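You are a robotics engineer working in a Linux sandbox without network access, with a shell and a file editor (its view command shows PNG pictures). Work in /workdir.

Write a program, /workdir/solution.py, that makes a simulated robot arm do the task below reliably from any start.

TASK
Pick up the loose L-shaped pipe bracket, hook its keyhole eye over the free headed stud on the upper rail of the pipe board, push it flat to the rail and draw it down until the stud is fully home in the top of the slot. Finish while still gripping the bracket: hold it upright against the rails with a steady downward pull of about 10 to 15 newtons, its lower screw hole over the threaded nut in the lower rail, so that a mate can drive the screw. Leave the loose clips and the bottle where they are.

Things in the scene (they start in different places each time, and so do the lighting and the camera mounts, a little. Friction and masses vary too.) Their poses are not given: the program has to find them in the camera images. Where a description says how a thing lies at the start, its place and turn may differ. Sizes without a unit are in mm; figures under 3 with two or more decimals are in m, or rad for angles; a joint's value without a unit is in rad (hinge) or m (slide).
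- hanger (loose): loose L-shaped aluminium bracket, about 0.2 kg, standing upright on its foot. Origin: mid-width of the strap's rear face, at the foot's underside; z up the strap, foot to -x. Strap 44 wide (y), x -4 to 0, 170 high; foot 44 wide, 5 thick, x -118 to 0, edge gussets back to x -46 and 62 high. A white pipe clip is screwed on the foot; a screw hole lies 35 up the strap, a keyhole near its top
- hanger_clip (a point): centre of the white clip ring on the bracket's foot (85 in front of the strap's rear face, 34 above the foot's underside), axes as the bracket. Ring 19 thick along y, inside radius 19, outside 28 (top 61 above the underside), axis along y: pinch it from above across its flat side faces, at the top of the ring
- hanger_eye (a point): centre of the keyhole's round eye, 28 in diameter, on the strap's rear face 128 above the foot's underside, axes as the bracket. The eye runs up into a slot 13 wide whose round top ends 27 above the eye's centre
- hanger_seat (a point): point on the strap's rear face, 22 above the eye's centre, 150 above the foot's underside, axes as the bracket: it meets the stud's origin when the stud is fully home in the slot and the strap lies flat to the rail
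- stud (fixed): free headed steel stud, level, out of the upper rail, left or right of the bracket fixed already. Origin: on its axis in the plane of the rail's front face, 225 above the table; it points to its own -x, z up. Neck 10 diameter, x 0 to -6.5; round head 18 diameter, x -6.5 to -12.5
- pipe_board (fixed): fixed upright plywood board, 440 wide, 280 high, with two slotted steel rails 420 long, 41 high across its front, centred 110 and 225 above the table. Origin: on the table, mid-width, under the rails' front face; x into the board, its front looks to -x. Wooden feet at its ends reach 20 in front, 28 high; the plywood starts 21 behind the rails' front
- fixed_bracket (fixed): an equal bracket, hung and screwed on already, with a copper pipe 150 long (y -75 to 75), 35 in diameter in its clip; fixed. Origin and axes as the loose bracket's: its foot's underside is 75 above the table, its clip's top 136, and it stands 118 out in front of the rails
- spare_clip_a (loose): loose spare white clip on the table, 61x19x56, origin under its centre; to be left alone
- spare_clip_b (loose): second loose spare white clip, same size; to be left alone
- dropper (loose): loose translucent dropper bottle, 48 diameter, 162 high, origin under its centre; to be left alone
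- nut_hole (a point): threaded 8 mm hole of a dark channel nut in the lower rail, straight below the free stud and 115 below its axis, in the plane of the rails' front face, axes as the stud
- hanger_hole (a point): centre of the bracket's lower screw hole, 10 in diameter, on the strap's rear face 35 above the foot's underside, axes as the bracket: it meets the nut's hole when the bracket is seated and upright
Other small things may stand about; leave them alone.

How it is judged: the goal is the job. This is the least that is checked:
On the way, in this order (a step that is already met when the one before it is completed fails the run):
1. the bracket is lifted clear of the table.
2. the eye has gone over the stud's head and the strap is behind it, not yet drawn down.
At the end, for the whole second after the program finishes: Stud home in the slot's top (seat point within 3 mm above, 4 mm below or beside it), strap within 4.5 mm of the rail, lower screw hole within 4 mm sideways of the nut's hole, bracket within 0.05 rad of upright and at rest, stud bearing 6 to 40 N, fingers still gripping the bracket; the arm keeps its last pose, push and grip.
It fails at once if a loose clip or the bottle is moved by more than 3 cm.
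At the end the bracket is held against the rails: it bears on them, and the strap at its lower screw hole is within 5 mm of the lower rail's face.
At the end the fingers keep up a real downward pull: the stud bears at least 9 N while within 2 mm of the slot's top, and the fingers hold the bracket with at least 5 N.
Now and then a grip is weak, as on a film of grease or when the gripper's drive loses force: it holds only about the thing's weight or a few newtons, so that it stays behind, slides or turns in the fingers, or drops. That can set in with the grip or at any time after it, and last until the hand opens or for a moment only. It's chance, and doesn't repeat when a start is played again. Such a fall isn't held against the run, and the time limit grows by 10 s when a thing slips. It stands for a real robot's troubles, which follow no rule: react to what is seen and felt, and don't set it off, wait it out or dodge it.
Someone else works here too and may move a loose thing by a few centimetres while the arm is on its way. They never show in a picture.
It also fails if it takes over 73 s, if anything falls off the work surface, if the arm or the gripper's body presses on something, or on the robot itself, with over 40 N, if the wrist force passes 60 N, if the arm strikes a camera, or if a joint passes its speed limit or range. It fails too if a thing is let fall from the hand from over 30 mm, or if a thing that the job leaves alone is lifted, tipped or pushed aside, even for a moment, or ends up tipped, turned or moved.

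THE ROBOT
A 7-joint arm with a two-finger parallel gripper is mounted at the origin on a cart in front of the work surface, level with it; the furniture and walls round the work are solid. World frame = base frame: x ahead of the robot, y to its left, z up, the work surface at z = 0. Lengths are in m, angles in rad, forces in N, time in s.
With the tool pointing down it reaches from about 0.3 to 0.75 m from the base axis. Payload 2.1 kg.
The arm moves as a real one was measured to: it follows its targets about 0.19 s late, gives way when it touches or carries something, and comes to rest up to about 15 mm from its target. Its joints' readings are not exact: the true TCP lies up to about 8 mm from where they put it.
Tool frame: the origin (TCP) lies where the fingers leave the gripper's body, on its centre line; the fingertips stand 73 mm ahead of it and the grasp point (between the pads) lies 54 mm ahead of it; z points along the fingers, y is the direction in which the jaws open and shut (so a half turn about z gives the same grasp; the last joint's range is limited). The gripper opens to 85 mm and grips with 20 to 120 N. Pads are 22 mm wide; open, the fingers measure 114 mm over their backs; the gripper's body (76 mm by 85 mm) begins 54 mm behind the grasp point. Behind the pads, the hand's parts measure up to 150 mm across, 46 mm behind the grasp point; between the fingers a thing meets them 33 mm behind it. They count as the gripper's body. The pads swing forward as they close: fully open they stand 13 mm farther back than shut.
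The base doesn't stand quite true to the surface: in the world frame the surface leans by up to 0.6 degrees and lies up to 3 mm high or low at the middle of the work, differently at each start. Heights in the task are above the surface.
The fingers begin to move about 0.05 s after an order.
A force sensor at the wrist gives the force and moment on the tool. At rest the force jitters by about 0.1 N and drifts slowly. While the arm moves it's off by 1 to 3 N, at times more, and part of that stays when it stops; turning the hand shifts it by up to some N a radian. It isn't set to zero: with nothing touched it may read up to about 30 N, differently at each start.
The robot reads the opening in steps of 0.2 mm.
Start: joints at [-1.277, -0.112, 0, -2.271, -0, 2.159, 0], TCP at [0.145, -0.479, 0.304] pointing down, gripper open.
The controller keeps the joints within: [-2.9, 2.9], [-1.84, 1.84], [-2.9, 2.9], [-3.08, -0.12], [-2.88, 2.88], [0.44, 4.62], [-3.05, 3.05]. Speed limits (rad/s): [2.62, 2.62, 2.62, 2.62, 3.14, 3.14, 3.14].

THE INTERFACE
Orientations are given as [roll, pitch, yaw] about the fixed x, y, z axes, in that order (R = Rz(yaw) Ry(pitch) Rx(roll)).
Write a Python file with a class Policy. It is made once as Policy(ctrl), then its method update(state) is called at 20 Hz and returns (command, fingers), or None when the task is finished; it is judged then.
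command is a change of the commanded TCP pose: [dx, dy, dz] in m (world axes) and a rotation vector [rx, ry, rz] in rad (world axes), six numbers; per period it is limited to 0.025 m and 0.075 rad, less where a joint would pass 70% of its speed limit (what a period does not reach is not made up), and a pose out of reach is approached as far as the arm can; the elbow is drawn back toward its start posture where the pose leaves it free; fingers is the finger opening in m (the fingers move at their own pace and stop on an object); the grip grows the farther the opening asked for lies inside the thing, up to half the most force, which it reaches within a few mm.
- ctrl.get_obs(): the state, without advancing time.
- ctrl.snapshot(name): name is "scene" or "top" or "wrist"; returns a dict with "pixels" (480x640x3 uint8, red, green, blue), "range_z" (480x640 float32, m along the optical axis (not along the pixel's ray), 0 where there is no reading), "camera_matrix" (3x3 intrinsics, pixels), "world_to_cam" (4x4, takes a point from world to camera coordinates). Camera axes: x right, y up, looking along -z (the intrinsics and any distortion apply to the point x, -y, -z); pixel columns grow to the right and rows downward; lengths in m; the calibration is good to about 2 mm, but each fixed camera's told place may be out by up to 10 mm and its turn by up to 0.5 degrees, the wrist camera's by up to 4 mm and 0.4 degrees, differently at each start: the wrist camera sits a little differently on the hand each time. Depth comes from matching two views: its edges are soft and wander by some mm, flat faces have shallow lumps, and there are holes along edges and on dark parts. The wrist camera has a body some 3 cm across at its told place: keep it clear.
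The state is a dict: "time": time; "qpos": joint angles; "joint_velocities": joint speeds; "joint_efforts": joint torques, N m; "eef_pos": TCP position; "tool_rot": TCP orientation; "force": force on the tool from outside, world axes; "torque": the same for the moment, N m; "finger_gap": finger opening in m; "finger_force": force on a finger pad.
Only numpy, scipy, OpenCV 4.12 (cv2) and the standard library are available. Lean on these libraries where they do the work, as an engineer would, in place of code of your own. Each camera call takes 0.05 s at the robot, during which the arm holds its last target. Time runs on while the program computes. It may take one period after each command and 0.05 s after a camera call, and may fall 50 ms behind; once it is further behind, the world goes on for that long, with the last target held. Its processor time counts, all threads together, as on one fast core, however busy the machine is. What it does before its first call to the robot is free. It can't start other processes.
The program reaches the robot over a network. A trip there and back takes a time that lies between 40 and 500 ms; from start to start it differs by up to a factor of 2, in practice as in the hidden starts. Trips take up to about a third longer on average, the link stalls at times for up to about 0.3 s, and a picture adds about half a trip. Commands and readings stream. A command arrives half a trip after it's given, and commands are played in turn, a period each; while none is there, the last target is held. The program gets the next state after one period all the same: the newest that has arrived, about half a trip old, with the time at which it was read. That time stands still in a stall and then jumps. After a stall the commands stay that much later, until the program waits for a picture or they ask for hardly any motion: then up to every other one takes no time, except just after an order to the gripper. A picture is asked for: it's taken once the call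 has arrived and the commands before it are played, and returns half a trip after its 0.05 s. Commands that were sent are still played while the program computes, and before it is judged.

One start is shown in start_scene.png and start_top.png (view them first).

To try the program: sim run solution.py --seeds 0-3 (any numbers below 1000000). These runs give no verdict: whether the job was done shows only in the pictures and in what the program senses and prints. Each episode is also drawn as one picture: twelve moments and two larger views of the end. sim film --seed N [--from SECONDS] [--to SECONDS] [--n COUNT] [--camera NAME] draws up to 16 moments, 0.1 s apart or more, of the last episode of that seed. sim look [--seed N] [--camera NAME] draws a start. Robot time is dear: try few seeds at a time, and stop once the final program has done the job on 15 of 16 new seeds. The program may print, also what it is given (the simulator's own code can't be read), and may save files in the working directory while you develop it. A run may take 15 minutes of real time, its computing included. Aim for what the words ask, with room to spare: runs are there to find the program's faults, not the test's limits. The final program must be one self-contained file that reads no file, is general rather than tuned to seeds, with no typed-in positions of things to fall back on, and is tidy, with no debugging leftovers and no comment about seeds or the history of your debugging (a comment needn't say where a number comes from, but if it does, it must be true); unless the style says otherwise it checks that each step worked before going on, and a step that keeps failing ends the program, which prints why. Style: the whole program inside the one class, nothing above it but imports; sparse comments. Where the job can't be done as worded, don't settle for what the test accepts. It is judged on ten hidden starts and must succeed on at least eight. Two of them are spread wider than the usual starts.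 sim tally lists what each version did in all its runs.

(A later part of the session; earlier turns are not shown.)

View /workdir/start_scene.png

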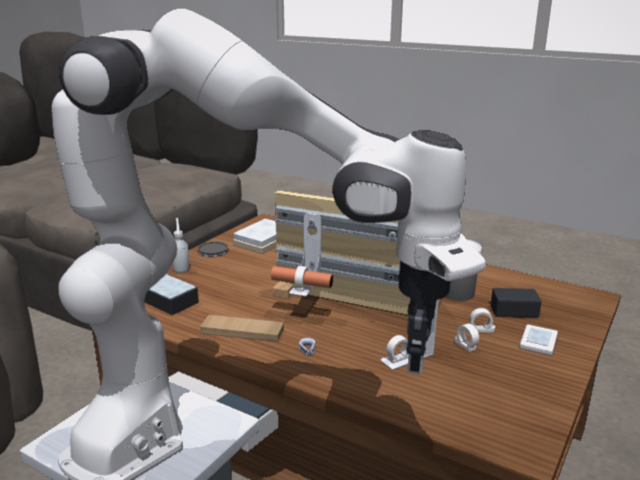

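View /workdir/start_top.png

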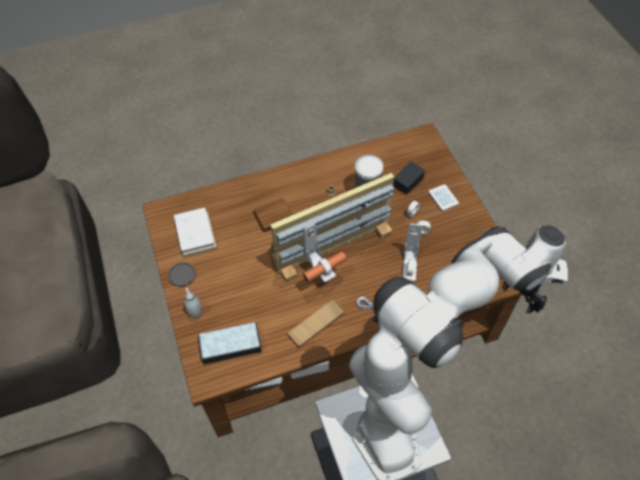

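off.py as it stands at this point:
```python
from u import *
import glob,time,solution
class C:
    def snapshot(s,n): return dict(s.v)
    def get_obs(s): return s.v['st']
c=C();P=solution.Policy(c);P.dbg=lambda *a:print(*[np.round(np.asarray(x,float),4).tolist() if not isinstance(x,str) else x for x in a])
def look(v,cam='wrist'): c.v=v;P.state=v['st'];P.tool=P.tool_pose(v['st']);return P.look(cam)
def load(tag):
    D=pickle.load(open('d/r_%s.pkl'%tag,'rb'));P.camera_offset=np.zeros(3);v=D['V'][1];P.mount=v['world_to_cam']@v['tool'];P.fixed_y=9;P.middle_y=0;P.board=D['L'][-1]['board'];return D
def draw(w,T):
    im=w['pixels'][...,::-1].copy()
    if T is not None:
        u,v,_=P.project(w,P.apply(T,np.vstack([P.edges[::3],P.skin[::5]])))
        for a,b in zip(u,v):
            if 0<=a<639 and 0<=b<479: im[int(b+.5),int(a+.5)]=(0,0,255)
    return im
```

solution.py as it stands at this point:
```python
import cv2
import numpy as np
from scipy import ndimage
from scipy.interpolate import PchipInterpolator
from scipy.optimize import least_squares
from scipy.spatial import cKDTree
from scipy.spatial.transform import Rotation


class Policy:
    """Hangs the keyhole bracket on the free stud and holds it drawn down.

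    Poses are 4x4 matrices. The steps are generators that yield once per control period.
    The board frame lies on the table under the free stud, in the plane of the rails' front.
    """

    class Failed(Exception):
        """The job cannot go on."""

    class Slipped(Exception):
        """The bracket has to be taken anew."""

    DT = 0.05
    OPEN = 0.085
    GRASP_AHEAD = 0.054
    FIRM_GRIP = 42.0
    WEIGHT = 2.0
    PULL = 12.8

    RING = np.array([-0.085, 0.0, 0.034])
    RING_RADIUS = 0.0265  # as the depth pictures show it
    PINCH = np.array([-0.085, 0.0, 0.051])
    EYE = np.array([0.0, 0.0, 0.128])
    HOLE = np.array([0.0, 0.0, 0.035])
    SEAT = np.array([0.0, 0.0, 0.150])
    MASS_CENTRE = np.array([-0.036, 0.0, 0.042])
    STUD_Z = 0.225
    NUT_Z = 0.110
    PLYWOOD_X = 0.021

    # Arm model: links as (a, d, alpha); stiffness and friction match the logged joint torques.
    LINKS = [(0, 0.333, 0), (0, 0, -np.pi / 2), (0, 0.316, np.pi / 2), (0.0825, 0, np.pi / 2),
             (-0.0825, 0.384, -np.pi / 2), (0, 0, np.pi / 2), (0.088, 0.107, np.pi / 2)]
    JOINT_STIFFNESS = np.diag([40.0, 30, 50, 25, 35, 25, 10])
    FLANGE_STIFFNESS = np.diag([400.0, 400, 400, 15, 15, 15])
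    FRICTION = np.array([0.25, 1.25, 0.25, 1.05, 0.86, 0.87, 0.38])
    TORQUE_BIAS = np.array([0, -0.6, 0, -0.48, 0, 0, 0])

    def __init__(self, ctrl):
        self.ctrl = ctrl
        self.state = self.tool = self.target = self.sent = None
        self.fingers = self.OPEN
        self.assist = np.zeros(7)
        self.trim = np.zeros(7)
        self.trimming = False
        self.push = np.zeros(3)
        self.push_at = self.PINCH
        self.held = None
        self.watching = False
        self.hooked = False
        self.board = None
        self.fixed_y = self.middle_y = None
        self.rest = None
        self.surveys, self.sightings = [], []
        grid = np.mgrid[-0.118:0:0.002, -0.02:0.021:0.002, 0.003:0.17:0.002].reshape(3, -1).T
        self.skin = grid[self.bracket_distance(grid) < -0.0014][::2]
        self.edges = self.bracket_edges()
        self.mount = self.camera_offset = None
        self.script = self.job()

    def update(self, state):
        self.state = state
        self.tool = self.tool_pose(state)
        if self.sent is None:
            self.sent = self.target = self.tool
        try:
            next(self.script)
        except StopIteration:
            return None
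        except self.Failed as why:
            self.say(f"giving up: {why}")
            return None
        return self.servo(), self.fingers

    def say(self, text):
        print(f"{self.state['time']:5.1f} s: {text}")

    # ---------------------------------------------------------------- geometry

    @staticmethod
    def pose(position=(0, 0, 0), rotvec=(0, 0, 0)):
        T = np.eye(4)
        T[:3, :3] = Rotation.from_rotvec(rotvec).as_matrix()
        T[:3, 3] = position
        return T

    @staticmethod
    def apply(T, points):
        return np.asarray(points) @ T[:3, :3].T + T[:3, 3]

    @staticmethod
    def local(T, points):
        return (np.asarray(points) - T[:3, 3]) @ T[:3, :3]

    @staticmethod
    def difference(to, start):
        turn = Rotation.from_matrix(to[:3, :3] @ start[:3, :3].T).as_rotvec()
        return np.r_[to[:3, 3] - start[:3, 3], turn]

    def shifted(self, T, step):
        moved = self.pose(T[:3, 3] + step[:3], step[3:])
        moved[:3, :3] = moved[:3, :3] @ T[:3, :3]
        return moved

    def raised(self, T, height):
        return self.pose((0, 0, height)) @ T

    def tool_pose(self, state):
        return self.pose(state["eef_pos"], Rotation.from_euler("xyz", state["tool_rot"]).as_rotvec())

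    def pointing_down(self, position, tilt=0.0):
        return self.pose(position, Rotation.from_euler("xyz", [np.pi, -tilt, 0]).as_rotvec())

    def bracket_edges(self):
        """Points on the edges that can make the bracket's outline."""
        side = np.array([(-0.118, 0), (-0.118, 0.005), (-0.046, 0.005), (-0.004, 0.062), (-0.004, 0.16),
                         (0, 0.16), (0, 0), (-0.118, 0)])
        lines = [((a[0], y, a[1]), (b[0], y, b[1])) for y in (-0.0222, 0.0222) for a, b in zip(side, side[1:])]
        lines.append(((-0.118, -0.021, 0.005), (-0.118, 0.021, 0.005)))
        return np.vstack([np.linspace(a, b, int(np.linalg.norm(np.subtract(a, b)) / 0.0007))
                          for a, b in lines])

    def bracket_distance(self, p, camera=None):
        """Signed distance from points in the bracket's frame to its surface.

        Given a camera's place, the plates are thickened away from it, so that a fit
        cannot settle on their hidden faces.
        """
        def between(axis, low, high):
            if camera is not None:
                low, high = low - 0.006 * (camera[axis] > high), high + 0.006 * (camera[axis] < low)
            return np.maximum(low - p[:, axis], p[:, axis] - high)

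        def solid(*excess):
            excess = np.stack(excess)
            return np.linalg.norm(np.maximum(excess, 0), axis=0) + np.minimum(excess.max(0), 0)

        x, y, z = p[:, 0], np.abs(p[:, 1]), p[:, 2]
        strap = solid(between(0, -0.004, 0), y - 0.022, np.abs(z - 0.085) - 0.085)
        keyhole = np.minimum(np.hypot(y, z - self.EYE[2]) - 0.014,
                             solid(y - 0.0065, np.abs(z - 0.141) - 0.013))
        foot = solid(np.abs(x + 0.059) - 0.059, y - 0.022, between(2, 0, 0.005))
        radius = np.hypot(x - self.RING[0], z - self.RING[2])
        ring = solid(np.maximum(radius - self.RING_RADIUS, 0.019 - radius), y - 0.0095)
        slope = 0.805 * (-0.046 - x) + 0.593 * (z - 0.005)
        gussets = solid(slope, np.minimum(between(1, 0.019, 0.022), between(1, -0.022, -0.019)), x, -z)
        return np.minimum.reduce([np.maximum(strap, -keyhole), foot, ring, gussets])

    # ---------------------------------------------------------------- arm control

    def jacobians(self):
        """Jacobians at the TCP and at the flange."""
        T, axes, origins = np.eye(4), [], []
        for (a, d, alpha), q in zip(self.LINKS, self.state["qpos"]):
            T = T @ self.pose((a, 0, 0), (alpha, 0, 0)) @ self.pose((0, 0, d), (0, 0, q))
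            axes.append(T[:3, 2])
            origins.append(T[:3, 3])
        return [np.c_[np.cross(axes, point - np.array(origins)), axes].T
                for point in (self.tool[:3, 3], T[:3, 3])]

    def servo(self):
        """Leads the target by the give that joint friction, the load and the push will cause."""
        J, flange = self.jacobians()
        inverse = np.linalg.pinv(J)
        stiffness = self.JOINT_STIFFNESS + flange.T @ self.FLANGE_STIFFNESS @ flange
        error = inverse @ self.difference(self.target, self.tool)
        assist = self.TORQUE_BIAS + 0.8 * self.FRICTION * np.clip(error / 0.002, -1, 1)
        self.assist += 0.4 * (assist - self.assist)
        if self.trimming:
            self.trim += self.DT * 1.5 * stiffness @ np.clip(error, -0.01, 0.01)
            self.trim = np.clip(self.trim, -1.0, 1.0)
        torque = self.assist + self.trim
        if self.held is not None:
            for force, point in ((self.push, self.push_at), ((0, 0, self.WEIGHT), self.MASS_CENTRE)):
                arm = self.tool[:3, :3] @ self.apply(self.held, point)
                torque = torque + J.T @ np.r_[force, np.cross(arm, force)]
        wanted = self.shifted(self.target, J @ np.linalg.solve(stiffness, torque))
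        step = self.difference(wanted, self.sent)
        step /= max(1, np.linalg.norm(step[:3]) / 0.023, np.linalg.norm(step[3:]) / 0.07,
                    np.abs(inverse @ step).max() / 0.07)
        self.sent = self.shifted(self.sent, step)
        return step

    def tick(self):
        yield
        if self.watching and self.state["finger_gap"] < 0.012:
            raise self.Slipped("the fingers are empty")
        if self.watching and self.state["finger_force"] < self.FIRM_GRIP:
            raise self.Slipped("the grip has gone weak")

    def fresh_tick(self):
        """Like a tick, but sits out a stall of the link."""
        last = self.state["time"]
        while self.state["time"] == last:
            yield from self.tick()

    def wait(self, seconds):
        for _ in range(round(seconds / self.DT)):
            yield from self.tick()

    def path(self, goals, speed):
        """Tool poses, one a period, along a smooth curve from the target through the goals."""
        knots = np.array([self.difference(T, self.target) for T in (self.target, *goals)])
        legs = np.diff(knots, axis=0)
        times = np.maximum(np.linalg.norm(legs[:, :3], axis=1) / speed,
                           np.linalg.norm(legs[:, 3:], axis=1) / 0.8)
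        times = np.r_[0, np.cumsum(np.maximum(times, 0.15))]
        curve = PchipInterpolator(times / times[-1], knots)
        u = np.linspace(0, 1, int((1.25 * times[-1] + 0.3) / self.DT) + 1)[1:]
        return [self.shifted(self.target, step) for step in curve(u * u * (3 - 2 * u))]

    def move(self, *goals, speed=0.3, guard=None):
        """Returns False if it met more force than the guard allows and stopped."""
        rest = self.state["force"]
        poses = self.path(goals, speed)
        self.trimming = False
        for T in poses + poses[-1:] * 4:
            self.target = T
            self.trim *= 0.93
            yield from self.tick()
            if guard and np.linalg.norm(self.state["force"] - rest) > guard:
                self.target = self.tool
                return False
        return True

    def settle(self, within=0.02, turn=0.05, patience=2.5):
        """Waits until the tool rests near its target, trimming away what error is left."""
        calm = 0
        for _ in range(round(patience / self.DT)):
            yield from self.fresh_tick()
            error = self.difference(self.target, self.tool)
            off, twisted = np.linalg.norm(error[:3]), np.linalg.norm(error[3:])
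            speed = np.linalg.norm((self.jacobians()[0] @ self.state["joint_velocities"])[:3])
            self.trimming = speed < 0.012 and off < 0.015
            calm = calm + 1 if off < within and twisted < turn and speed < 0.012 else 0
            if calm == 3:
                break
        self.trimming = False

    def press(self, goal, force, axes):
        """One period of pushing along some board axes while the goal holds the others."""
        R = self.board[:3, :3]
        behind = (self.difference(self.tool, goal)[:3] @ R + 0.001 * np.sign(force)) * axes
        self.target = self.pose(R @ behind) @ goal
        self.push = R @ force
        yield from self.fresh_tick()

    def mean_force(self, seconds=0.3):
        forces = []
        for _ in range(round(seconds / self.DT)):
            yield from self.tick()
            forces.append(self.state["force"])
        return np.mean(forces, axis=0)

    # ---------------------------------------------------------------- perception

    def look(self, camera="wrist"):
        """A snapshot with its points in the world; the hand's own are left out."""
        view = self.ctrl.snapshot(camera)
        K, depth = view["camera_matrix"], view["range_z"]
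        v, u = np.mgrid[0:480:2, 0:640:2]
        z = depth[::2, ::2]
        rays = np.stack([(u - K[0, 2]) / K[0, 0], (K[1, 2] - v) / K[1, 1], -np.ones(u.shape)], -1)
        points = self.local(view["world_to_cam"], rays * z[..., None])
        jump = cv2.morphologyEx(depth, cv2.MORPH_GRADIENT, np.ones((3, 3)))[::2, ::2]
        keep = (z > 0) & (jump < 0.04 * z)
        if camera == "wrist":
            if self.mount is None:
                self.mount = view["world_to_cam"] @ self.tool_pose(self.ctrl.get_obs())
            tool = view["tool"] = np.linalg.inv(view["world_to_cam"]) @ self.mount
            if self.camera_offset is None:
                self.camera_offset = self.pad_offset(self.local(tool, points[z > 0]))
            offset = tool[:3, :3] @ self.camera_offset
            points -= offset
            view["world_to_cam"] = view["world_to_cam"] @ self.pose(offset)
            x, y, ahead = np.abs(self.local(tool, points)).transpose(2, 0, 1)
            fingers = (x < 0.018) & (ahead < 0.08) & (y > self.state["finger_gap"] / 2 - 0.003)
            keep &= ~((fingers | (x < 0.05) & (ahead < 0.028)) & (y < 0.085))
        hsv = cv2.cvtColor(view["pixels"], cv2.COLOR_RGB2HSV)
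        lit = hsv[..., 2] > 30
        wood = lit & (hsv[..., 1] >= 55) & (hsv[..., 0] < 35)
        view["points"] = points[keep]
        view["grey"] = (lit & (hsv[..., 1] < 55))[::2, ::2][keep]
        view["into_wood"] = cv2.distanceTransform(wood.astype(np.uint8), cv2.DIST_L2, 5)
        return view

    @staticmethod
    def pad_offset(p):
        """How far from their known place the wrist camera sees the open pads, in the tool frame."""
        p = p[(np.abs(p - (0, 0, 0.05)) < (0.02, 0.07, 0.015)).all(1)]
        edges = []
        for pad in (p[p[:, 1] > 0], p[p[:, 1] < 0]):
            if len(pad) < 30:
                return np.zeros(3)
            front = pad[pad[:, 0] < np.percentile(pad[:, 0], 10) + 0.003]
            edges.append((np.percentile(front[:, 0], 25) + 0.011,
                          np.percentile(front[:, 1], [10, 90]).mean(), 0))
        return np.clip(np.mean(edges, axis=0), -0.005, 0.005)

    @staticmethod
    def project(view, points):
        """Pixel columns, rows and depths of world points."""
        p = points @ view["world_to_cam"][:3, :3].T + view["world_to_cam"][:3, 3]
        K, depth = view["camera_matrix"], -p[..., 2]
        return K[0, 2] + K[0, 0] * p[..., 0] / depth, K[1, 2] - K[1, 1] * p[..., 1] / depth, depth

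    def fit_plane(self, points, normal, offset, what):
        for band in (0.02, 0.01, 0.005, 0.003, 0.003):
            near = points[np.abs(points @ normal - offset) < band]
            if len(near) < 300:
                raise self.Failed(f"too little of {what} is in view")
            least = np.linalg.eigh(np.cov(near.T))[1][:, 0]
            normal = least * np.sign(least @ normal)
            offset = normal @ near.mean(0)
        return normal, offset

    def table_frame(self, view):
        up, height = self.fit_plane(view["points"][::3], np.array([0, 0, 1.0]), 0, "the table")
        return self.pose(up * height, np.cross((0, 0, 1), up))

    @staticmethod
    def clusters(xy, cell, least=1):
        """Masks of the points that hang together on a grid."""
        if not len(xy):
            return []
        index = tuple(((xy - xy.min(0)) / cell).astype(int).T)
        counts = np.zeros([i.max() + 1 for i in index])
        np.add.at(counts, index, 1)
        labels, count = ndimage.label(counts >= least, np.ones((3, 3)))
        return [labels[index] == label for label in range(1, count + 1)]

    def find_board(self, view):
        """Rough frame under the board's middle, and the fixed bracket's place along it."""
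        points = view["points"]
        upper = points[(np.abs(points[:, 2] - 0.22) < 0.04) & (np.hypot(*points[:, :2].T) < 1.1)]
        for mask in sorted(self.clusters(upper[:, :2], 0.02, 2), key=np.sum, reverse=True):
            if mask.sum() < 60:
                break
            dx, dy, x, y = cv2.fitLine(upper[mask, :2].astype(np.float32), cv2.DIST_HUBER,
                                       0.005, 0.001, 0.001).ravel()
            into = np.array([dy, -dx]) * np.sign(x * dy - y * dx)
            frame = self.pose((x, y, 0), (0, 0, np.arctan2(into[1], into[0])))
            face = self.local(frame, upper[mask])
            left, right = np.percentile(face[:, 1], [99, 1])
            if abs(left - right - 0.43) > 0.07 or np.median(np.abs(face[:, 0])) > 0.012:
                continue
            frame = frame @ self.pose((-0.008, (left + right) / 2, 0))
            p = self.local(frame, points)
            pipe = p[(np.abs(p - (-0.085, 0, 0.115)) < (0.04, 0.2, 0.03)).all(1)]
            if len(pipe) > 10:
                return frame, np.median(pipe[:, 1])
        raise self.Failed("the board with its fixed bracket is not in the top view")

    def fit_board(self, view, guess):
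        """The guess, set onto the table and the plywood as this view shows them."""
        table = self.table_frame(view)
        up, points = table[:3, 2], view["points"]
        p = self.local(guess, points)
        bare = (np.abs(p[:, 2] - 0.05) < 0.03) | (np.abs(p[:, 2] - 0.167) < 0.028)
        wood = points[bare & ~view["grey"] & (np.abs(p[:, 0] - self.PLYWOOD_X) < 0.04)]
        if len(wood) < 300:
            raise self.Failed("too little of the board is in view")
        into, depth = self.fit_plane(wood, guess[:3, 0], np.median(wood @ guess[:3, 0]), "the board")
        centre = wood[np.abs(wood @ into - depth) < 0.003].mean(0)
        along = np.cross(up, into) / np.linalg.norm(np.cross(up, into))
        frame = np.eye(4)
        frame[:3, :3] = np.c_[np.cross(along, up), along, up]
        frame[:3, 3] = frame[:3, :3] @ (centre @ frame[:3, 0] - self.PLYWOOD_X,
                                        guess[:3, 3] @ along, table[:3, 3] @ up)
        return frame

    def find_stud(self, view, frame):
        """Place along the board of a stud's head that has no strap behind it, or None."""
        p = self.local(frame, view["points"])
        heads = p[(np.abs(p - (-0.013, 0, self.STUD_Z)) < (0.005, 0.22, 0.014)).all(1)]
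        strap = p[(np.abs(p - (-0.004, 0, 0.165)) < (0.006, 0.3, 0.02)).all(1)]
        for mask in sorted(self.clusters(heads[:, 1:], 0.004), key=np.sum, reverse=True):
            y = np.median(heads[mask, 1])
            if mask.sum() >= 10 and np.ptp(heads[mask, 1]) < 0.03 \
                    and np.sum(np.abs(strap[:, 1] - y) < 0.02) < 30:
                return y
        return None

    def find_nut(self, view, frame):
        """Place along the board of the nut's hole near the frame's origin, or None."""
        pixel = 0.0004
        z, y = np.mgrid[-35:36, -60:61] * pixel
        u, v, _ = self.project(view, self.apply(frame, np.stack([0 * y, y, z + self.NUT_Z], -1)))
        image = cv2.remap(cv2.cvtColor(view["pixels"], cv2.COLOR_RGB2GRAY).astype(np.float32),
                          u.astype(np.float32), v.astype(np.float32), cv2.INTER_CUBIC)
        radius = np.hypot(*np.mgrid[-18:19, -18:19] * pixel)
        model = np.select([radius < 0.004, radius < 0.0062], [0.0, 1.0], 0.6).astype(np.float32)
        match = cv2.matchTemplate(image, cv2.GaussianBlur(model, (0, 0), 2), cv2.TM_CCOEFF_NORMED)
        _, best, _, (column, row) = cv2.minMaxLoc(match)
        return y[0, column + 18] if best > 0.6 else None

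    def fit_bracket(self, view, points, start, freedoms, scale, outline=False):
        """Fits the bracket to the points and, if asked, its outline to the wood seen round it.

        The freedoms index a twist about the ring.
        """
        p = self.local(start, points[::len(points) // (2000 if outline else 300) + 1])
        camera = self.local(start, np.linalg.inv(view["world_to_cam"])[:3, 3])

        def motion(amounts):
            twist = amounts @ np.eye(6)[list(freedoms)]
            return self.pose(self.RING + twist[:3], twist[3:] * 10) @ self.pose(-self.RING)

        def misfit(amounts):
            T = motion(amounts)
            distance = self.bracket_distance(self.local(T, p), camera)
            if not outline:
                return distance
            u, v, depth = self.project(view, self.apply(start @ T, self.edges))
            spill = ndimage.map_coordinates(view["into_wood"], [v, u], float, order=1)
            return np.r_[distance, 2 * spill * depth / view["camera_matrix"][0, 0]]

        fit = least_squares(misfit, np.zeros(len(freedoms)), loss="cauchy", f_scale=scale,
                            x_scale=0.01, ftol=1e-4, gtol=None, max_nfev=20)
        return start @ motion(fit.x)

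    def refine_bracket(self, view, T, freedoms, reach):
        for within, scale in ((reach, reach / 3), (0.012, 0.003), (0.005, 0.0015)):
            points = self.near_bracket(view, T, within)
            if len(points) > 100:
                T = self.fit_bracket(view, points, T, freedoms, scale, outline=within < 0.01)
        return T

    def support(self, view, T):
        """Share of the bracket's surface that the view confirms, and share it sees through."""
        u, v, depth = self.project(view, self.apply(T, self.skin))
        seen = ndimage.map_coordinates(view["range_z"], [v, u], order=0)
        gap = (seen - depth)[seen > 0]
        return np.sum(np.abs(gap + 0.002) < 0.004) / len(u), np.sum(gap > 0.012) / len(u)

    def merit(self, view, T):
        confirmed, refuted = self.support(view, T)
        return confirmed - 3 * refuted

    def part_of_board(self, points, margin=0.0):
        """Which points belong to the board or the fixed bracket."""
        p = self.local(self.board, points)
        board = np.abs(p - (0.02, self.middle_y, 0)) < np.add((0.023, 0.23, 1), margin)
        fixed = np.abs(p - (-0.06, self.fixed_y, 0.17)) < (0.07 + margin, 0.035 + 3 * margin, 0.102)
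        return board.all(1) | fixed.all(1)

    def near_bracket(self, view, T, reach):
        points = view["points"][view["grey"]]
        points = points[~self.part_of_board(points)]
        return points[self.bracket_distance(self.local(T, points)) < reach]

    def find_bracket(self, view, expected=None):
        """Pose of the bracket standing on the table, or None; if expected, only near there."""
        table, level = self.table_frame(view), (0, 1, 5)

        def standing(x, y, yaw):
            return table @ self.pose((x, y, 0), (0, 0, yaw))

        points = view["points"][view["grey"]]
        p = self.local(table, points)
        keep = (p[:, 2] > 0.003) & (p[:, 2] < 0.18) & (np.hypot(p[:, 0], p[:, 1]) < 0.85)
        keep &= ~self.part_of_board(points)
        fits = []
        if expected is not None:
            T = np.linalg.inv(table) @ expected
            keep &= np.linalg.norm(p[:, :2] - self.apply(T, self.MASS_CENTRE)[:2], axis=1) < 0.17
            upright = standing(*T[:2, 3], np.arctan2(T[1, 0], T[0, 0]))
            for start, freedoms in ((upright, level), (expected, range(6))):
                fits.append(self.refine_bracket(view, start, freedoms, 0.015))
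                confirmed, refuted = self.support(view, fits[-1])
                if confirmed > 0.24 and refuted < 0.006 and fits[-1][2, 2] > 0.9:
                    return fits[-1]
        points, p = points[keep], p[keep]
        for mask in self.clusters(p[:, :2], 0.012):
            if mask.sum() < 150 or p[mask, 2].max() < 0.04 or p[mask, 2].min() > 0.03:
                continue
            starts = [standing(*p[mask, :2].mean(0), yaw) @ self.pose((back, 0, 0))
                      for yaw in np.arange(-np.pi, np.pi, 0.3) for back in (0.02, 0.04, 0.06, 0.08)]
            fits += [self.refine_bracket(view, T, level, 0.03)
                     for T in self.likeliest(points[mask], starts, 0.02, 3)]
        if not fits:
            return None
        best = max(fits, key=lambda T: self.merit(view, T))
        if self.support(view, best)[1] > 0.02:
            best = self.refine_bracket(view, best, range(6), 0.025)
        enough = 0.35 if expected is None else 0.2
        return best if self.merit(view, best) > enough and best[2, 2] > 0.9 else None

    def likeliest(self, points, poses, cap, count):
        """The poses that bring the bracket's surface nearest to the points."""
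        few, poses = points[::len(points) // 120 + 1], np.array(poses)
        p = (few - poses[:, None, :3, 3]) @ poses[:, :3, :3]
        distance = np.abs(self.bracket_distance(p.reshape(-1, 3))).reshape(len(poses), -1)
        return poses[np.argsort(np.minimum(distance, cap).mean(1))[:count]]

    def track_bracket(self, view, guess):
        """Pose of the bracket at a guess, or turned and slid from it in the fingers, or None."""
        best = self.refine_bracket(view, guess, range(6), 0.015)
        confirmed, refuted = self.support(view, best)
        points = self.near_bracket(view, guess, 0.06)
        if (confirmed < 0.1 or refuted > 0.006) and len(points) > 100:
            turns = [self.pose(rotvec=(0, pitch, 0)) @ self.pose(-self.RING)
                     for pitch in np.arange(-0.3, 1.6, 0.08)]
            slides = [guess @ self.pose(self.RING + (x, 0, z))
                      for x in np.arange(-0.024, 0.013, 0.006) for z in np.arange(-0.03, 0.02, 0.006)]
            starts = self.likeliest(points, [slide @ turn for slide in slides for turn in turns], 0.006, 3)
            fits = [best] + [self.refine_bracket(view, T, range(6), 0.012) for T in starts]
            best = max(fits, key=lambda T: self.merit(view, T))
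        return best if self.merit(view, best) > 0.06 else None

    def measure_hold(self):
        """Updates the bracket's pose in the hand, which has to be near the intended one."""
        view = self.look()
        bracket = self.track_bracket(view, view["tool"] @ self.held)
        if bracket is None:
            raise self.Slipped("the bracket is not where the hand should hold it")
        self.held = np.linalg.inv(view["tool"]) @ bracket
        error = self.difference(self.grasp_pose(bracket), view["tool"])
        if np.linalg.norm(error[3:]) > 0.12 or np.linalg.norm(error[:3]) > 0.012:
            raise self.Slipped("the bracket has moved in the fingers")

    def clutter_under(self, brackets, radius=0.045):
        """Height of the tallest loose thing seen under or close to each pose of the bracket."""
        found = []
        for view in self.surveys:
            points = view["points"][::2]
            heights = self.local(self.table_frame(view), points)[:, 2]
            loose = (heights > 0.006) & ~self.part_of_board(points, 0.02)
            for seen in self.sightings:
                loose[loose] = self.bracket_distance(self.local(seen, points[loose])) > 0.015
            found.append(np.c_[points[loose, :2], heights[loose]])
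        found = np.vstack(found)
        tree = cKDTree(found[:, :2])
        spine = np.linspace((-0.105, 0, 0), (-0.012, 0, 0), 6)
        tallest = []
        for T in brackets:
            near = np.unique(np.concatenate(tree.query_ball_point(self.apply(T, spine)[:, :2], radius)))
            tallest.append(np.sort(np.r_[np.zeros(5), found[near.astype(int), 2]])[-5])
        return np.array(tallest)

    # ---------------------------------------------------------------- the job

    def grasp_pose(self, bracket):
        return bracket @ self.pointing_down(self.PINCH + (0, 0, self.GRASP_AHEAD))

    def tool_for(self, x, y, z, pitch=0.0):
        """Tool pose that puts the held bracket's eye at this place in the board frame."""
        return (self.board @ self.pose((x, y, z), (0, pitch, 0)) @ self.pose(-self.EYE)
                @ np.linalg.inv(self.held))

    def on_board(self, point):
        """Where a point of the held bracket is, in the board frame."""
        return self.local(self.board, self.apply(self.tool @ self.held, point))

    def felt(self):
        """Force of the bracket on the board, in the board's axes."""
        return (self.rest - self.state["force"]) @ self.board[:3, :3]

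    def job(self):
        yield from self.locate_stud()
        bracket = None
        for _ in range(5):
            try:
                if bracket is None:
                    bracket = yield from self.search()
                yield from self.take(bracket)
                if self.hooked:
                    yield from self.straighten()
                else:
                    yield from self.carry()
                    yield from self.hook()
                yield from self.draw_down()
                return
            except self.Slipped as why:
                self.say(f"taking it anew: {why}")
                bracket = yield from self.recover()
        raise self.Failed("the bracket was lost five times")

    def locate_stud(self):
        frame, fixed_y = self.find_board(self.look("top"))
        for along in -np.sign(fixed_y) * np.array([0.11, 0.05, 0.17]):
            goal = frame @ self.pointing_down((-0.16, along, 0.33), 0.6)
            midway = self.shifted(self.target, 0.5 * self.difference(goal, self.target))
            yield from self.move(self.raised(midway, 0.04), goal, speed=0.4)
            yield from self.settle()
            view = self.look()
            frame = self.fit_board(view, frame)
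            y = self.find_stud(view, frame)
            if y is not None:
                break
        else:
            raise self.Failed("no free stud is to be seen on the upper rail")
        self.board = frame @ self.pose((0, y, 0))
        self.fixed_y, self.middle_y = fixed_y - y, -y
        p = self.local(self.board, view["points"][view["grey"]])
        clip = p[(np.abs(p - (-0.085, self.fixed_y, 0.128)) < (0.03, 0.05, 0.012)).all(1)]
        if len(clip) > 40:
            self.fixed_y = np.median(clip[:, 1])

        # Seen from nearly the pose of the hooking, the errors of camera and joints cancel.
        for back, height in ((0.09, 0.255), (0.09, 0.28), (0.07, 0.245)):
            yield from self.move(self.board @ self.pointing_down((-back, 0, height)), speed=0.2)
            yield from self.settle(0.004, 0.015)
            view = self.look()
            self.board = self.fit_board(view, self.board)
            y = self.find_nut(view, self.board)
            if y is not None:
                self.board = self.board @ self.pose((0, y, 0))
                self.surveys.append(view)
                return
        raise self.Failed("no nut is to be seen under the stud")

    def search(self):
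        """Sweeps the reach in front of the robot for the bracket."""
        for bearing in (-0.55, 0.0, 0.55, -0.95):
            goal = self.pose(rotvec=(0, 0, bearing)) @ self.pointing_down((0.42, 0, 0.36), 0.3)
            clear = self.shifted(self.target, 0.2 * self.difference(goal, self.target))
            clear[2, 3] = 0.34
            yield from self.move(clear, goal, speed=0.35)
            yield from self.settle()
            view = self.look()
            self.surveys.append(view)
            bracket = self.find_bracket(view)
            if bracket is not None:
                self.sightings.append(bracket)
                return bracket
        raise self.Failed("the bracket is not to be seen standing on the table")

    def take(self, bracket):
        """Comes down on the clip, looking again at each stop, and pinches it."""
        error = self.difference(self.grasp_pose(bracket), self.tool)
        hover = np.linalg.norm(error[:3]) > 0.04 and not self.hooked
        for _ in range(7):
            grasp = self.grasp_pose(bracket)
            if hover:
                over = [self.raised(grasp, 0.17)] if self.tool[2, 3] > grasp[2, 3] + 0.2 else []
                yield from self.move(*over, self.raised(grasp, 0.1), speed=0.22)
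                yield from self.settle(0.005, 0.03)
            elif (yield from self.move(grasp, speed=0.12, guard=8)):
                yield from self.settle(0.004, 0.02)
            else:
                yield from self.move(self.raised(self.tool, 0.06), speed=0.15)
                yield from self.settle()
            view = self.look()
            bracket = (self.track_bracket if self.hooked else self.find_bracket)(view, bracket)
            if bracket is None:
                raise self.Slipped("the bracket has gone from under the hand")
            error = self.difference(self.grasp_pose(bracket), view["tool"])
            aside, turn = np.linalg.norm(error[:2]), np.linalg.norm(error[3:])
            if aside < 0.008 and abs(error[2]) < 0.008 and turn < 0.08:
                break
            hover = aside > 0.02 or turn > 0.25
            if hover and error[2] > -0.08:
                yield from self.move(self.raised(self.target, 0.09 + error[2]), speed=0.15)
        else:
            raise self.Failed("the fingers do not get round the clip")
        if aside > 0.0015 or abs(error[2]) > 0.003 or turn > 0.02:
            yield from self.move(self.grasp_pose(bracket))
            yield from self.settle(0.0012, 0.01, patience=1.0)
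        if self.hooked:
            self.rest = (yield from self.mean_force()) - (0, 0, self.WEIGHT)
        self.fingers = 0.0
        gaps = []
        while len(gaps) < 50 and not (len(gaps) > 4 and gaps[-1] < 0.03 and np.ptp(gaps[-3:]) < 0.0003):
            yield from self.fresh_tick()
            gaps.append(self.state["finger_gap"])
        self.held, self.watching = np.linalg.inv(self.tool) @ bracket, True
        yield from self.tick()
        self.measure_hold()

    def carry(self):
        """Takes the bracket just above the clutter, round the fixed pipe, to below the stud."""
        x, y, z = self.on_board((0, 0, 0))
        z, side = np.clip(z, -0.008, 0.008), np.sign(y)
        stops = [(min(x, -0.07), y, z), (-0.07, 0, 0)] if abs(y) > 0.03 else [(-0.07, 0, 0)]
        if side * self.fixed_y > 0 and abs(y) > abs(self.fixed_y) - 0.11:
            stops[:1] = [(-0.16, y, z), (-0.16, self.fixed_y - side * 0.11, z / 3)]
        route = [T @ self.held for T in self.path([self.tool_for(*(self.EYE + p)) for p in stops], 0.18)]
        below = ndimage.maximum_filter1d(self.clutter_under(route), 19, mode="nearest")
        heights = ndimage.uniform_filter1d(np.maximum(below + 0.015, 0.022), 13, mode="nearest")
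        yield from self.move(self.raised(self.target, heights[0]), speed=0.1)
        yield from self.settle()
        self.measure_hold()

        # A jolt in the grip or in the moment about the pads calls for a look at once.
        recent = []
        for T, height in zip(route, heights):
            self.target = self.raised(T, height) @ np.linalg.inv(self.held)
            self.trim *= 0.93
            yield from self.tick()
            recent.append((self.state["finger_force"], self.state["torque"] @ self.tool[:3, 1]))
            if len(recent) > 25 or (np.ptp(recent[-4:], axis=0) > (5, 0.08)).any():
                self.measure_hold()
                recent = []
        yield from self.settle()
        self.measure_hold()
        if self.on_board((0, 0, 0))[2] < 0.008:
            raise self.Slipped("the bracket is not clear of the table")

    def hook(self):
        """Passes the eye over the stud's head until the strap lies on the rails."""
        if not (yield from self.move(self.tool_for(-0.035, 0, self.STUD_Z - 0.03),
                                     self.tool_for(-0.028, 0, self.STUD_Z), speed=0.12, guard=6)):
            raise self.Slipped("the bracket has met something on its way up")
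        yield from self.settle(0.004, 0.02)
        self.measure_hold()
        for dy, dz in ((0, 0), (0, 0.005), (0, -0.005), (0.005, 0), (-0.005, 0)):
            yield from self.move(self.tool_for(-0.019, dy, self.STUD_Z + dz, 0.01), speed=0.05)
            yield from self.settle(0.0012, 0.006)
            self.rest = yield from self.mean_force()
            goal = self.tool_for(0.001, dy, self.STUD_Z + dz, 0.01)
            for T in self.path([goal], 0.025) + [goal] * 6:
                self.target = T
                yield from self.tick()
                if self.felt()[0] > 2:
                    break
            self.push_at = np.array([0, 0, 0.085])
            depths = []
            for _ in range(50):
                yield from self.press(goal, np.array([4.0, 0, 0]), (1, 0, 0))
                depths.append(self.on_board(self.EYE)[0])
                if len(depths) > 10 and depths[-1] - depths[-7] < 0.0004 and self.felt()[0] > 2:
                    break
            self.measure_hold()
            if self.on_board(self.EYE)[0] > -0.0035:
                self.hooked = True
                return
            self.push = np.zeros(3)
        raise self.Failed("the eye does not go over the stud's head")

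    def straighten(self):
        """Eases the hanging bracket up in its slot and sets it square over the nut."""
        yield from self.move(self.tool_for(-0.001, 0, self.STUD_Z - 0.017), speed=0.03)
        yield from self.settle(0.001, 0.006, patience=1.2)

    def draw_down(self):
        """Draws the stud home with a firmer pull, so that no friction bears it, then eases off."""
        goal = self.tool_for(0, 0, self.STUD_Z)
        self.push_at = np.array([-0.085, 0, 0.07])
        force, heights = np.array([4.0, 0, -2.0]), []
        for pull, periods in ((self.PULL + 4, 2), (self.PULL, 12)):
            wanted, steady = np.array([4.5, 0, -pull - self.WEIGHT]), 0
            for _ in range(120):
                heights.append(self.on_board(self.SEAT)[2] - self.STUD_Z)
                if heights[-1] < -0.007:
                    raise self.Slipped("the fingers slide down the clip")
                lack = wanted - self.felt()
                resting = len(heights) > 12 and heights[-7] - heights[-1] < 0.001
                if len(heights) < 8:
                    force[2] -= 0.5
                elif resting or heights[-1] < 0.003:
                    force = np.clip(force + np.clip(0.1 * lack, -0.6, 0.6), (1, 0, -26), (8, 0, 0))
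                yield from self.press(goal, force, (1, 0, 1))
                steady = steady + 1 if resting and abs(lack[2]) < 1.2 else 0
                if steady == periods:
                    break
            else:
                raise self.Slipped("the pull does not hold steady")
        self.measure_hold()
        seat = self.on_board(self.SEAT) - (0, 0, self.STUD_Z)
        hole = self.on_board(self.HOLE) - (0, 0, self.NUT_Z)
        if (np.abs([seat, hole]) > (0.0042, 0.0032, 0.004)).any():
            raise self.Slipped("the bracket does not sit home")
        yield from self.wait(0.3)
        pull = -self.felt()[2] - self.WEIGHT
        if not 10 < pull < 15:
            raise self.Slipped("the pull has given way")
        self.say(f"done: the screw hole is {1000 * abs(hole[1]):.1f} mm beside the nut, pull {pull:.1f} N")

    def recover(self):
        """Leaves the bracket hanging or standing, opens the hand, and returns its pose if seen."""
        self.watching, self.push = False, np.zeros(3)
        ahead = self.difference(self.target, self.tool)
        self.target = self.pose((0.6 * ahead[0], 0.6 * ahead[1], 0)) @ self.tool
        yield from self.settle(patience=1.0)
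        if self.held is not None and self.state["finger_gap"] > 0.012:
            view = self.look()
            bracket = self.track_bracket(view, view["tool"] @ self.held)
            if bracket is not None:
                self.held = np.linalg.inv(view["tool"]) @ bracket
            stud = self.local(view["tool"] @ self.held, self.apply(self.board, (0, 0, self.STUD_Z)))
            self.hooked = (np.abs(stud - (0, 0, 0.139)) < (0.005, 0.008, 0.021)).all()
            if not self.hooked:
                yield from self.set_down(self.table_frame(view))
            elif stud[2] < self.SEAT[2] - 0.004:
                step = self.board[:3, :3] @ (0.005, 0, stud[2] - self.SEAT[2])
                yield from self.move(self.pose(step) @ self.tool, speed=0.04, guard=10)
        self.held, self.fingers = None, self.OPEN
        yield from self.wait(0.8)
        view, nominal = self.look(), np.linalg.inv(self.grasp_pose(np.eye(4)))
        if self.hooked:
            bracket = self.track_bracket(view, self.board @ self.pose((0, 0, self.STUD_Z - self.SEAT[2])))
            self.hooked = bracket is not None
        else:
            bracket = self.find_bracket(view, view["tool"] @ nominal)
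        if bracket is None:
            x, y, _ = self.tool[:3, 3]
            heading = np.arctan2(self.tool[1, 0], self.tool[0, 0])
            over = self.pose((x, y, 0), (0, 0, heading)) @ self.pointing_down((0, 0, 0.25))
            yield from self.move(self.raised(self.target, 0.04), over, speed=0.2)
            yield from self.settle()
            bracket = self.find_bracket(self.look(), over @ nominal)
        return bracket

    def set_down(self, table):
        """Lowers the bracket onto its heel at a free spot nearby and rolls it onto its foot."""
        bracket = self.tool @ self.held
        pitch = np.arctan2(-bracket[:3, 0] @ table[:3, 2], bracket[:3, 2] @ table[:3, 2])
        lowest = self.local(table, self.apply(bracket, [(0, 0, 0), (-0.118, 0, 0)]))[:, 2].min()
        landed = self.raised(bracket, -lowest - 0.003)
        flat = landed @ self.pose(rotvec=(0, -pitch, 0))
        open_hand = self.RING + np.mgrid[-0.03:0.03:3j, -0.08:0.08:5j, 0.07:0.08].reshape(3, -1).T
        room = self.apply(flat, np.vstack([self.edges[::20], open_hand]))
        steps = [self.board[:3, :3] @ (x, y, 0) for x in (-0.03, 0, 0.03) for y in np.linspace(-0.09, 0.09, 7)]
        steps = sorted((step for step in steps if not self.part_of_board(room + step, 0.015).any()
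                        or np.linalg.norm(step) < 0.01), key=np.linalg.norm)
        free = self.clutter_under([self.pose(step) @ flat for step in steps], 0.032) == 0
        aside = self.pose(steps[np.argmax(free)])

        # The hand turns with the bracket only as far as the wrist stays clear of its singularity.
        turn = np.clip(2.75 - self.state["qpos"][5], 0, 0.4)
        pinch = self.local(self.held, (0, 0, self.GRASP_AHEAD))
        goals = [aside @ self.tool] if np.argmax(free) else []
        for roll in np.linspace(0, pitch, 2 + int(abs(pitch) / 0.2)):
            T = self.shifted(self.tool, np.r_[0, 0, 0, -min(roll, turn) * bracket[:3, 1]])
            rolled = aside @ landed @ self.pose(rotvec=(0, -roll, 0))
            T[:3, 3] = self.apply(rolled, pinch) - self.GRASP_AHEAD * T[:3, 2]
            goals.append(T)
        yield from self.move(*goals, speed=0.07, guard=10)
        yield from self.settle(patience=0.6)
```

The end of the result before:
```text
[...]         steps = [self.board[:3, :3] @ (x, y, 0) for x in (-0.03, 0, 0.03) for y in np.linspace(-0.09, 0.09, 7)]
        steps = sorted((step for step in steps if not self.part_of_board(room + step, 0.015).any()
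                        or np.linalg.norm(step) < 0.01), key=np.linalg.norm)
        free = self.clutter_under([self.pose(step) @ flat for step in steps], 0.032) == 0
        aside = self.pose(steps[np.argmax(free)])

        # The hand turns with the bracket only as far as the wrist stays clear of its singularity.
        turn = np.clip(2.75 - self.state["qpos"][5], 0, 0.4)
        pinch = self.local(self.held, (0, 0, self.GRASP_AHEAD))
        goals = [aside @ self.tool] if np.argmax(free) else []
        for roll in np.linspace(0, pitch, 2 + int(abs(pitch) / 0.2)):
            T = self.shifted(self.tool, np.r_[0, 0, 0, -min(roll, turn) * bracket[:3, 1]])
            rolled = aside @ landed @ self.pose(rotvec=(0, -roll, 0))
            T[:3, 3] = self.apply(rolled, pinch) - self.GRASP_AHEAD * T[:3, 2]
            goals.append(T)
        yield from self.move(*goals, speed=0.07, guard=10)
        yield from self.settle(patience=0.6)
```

```bash
cd /workdir; cat > patch.py <<'E'
import sys
for fn in('solution.py','src_dbg.py'):
    s=open(fn).read()
    def rep(a,b):
        global s
        assert s.count(a)==1,(fn,a)
        s=s.replace(a,b)
    rep("self.surveys, self.sightings = [], []","self.surveys = []")
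    rep("        for view in self.surveys:\n","        sightings = [bracket for _, bracket in self.surveys if bracket is not None]\n        for view, bracket in self.surveys:\n")
    rep('''            for seen in self.sightings:
                loose[loose] = self.bracket_distance(self.local(seen, points[loose])) > 0.015
''','''            own, margin = (sightings, 0.05) if bracket is None else ([bracket], 0.015)
            for T in own:
                loose[loose] = self.bracket_distance(self.local(T, points[loose])) > margin
''')
    rep("                self.surveys.append(view)\n","                self.surveys.append((view, None))\n")
    rep('''            self.surveys.append(view)
            bracket = self.find_bracket(view)
            if bracket is not None:
                self.sightings.append(bracket)
''','''            bracket = self.find_bracket(view)
            self.surveys.append((view, bracket))
            if bracket is not None:
''')
    rep('''            error = self.difference(self.grasp_pose(bracket), view["tool"])
            '''+("self.dbg('take'" if 'dbg' in fn else "aside"),'''            if hover:
                self.surveys.append((view, bracket))
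            error = self.difference(self.grasp_pose(bracket), view["tool"])
            '''+("self.dbg('take'" if 'dbg' in fn else "aside"))
    rep('''        if self.hooked:
            bracket = self.track_bracket(view, self.board @ self.pose((0, 0, self.STUD_Z - self.SEAT[2])))
            self.hooked = bracket is not None
        else:
''','''        hanging = self.board @ self.pose((0, 0, self.STUD_Z - self.SEAT[2]))
        bracket = self.track_bracket(view, hanging)
        self.hooked = bracket is not None and np.linalg.norm(self.difference(bracket, hanging)[:3]) < 0.012
        if not self.hooked:
''')
    rep('''        raise self.Failed("the board with its fixed bracket is not in the top view")''','''        return None''')
    rep('''and the fixed bracket's place along it."""''','''and the fixed bracket's place along it, or None."""''')
    rep('''        frame, fixed_y = self.find_board(self.look("top"))
''','''        for camera in ("top", "top", "scene"):
            found = self.find_board(self.look(camera))
            if found is not None:
                break
        else:
            raise self.Failed("the board with its fixed bracket is not to be seen")
        frame, fixed_y = found
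''')
    rep('''        lines = [((a[0], y, a[1]), (b[0], y, b[1])) for y in (-0.0222, 0.0222) for a, b in zip(side, side[1:])]''','''        lines = [((a[0], y, a[1]), (b[0], y, b[1]))
                 for y in (-0.0222, 0.0222) for a, b in zip(side, side[1:])]''')
    rep('''for x in (-0.03, 0, 0.03) for y in np.linspace(-0.09, 0.09, 7)]''','''for x in (-0.03, 0, 0.03)
                 for y in np.linspace(-0.09, 0.09, 7)]''')
    open(fn,'w').write(s)
E
python3 patch.py; python3 - <<'E'
from off import *
seen=set()
for f in sorted(glob.glob('d/r_*')):
    D=load(f[4:-4]);k=tuple(P.board[:2,3].round(3))
    if k in seen: continue
    seen.add(k);w=look(D['V'][0],'top');fr,fy=P.find_board(w);p=P.local(fr,w['points']);u=p[(abs(p[:,2]-.22)<.04)&(abs(p[:,0])<.1)&(abs(p[:,1])<.35)]
    print(np.ptp(np.percentile(u[:,1],[1,99])).round(3),np.median(abs(u[:,0]-.008)).round(4),(np.abs(p-(-.085,0,.115))<(.04,.2,.03)).all(1).sum(),round(fy,3),P.difference(np.linalg.inv(fr)@P.board,np.eye(4))[[0,1,5]])
E
sim run solution.py --seeds 100-107
```

```text
0.412 0.005 83 0.095 [-0.0018 -0.1057 -0.0148]
0.404 0.0072 79 0.086 [ 0.0064 -0.1508  0.027 ]
0.405 0.0044 74 0.071 [ 0.0067 -0.1075  0.0086]
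0.405 0.0044 78 0.103 [-0.0023 -0.1031  0.0158]
0.405 0.0047 72 0.089 [ 0.001  -0.1012 -0.0286]
0.398 0.0068 88 -0.111 [ 0.0142  0.1028 -0.0055]
0.418 0.0055 78 -0.109 [ 0.0054  0.0718 -0.023 ]
0.403 0.0051 97 -0.091 [ 0.0088  0.0769 -0.0182]
0.407 0.0054 72 0.074 [ 0.0063 -0.0951 -0.0088]
0.405 0.0054 74 -0.128 [ 0.0127  0.0868 -0.0083]
0.411 0.0041 69 -0.115 [0.0197 0.0824 0.01  ]
0.409 0.0038 84 -0.102 [-0.0012  0.0966 -0.0102]
0.402 0.0049 89 -0.108 [0.0084 0.1018 0.0121]
0.413 0.0053 92 0.106 [ 0.0103 -0.0939  0.0019]
0.417 0.0062 91 0.09 [ 0.009  -0.1193  0.0068]
0.408 0.0066 76 0.082 [ 0.0078 -0.1257 -0.0087]
0.403 0.007 87 -0.119 [0.0124 0.086  0.0273]
0.408 0.0057 81 0.099 [-0.0032 -0.0921 -0.0023]
seed 100: ran (36.8 s, 0.06 s of it while the program computed)
  peaks (forces smoothed over 0.04 s; joint_speed as a share of its limit): {'wrist_N': 18.81, 'joint_speed': 0.34}
  printed:
     35.3 s: done: the screw hole is 0.5 mm beside the nut, pull 12.5 N
seed 101: ran (36.21 s, 0.2 s of it while the program computed)
  peaks (forces smoothed over 0.04 s; joint_speed as a share of its limit): {'wrist_N': 19.94, 'joint_speed': 0.32}
  printed:
     34.7 s: done: the screw hole is 2.3 mm beside the nut, pull 13.0 N
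seed 102: ran (35.49 s, 0.19 s of it while the program computed)
  peaks (forces smoothed over 0.04 s; joint_speed as a share of its limit): {'wrist_N': 19.33, 'joint_speed': 0.29}; upsets: ['hanger was moved 26 mm at 4.9 s']
  printed:
     34.0 s: done: the screw hole is 0.7 mm beside the nut, pull 12.5 N
seed 103: ran (37.12 s, 0.19 s of it while the program computed)
  peaks (forces smoothed over 0.04 s; joint_speed as a share of its limit): {'wrist_N': 19.36, 'joint_speed': 0.36}; upsets: ['hanger was moved 18 mm at 10.6 s']
  printed:
     35.6 s: done: the screw hole is 1.3 mm beside the nut, pull 12.2 N
seed 104: ran (36.14 s, 0.31 s of it while the program computed)
  peaks (forces smoothed over 0.04 s; joint_speed as a share of its limit): {'wrist_N': 18.29, 'joint_speed': 0.37}
  printed:
     34.7 s: done: the screw hole is 0.5 mm beside the nut, pull 12.3 N
seed 105: ran (34.41 s, 0.28 s of it while the program computed)
  peaks (forces smoothed over 0.04 s; joint_speed as a share of its limit): {'wrist_N': 17.84, 'joint_speed': 0.36}; upsets: ['hanger was moved 29 mm at 9.6 s']
  printed:
     33.0 s: done: the screw hole is 1.1 mm beside the nut, pull 12.7 N
seed 106: ran (34.24 s, 0.29 s of it while the program computed)
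  peaks (forces smoothed over 0.04 s; joint_speed as a share of its limit): {'wrist_N': 17.76, 'joint_speed': 0.34}
  printed:
     32.8 s: done: the screw hole is 1.0 mm beside the nut, pull 12.5 N
seed 107: ran (31.82 s, 0.17 s of it while the program computed)
  peaks (forces smoothed over 0.04 s; joint_speed as a share of its limit): {'wrist_N': 18.63, 'joint_speed': 0.34}
  printed:
     30.4 s: done: the screw hole is 2.1 mm beside the nut, pull 12.7 N
seed 100 drawn, picture: /workdir/pics/film_39_100.png
seed 101 drawn, picture: /workdir/pics/film_39_101.png
seed 102 drawn, picture: /workdir/pics/film_39_102.png
seed 103 drawn, picture: /workdir/pics/film_39_103.png
seed 104 drawn, picture: /workdir/pics/film_39_104.png
seed 105 drawn, picture: /workdir/pics/film_39_105.png
seed 106 drawn, picture: /workdir/pics/film_39_106.png
seed 107 drawn, picture: /workdir/pics/film_39_107.png
8 run
```

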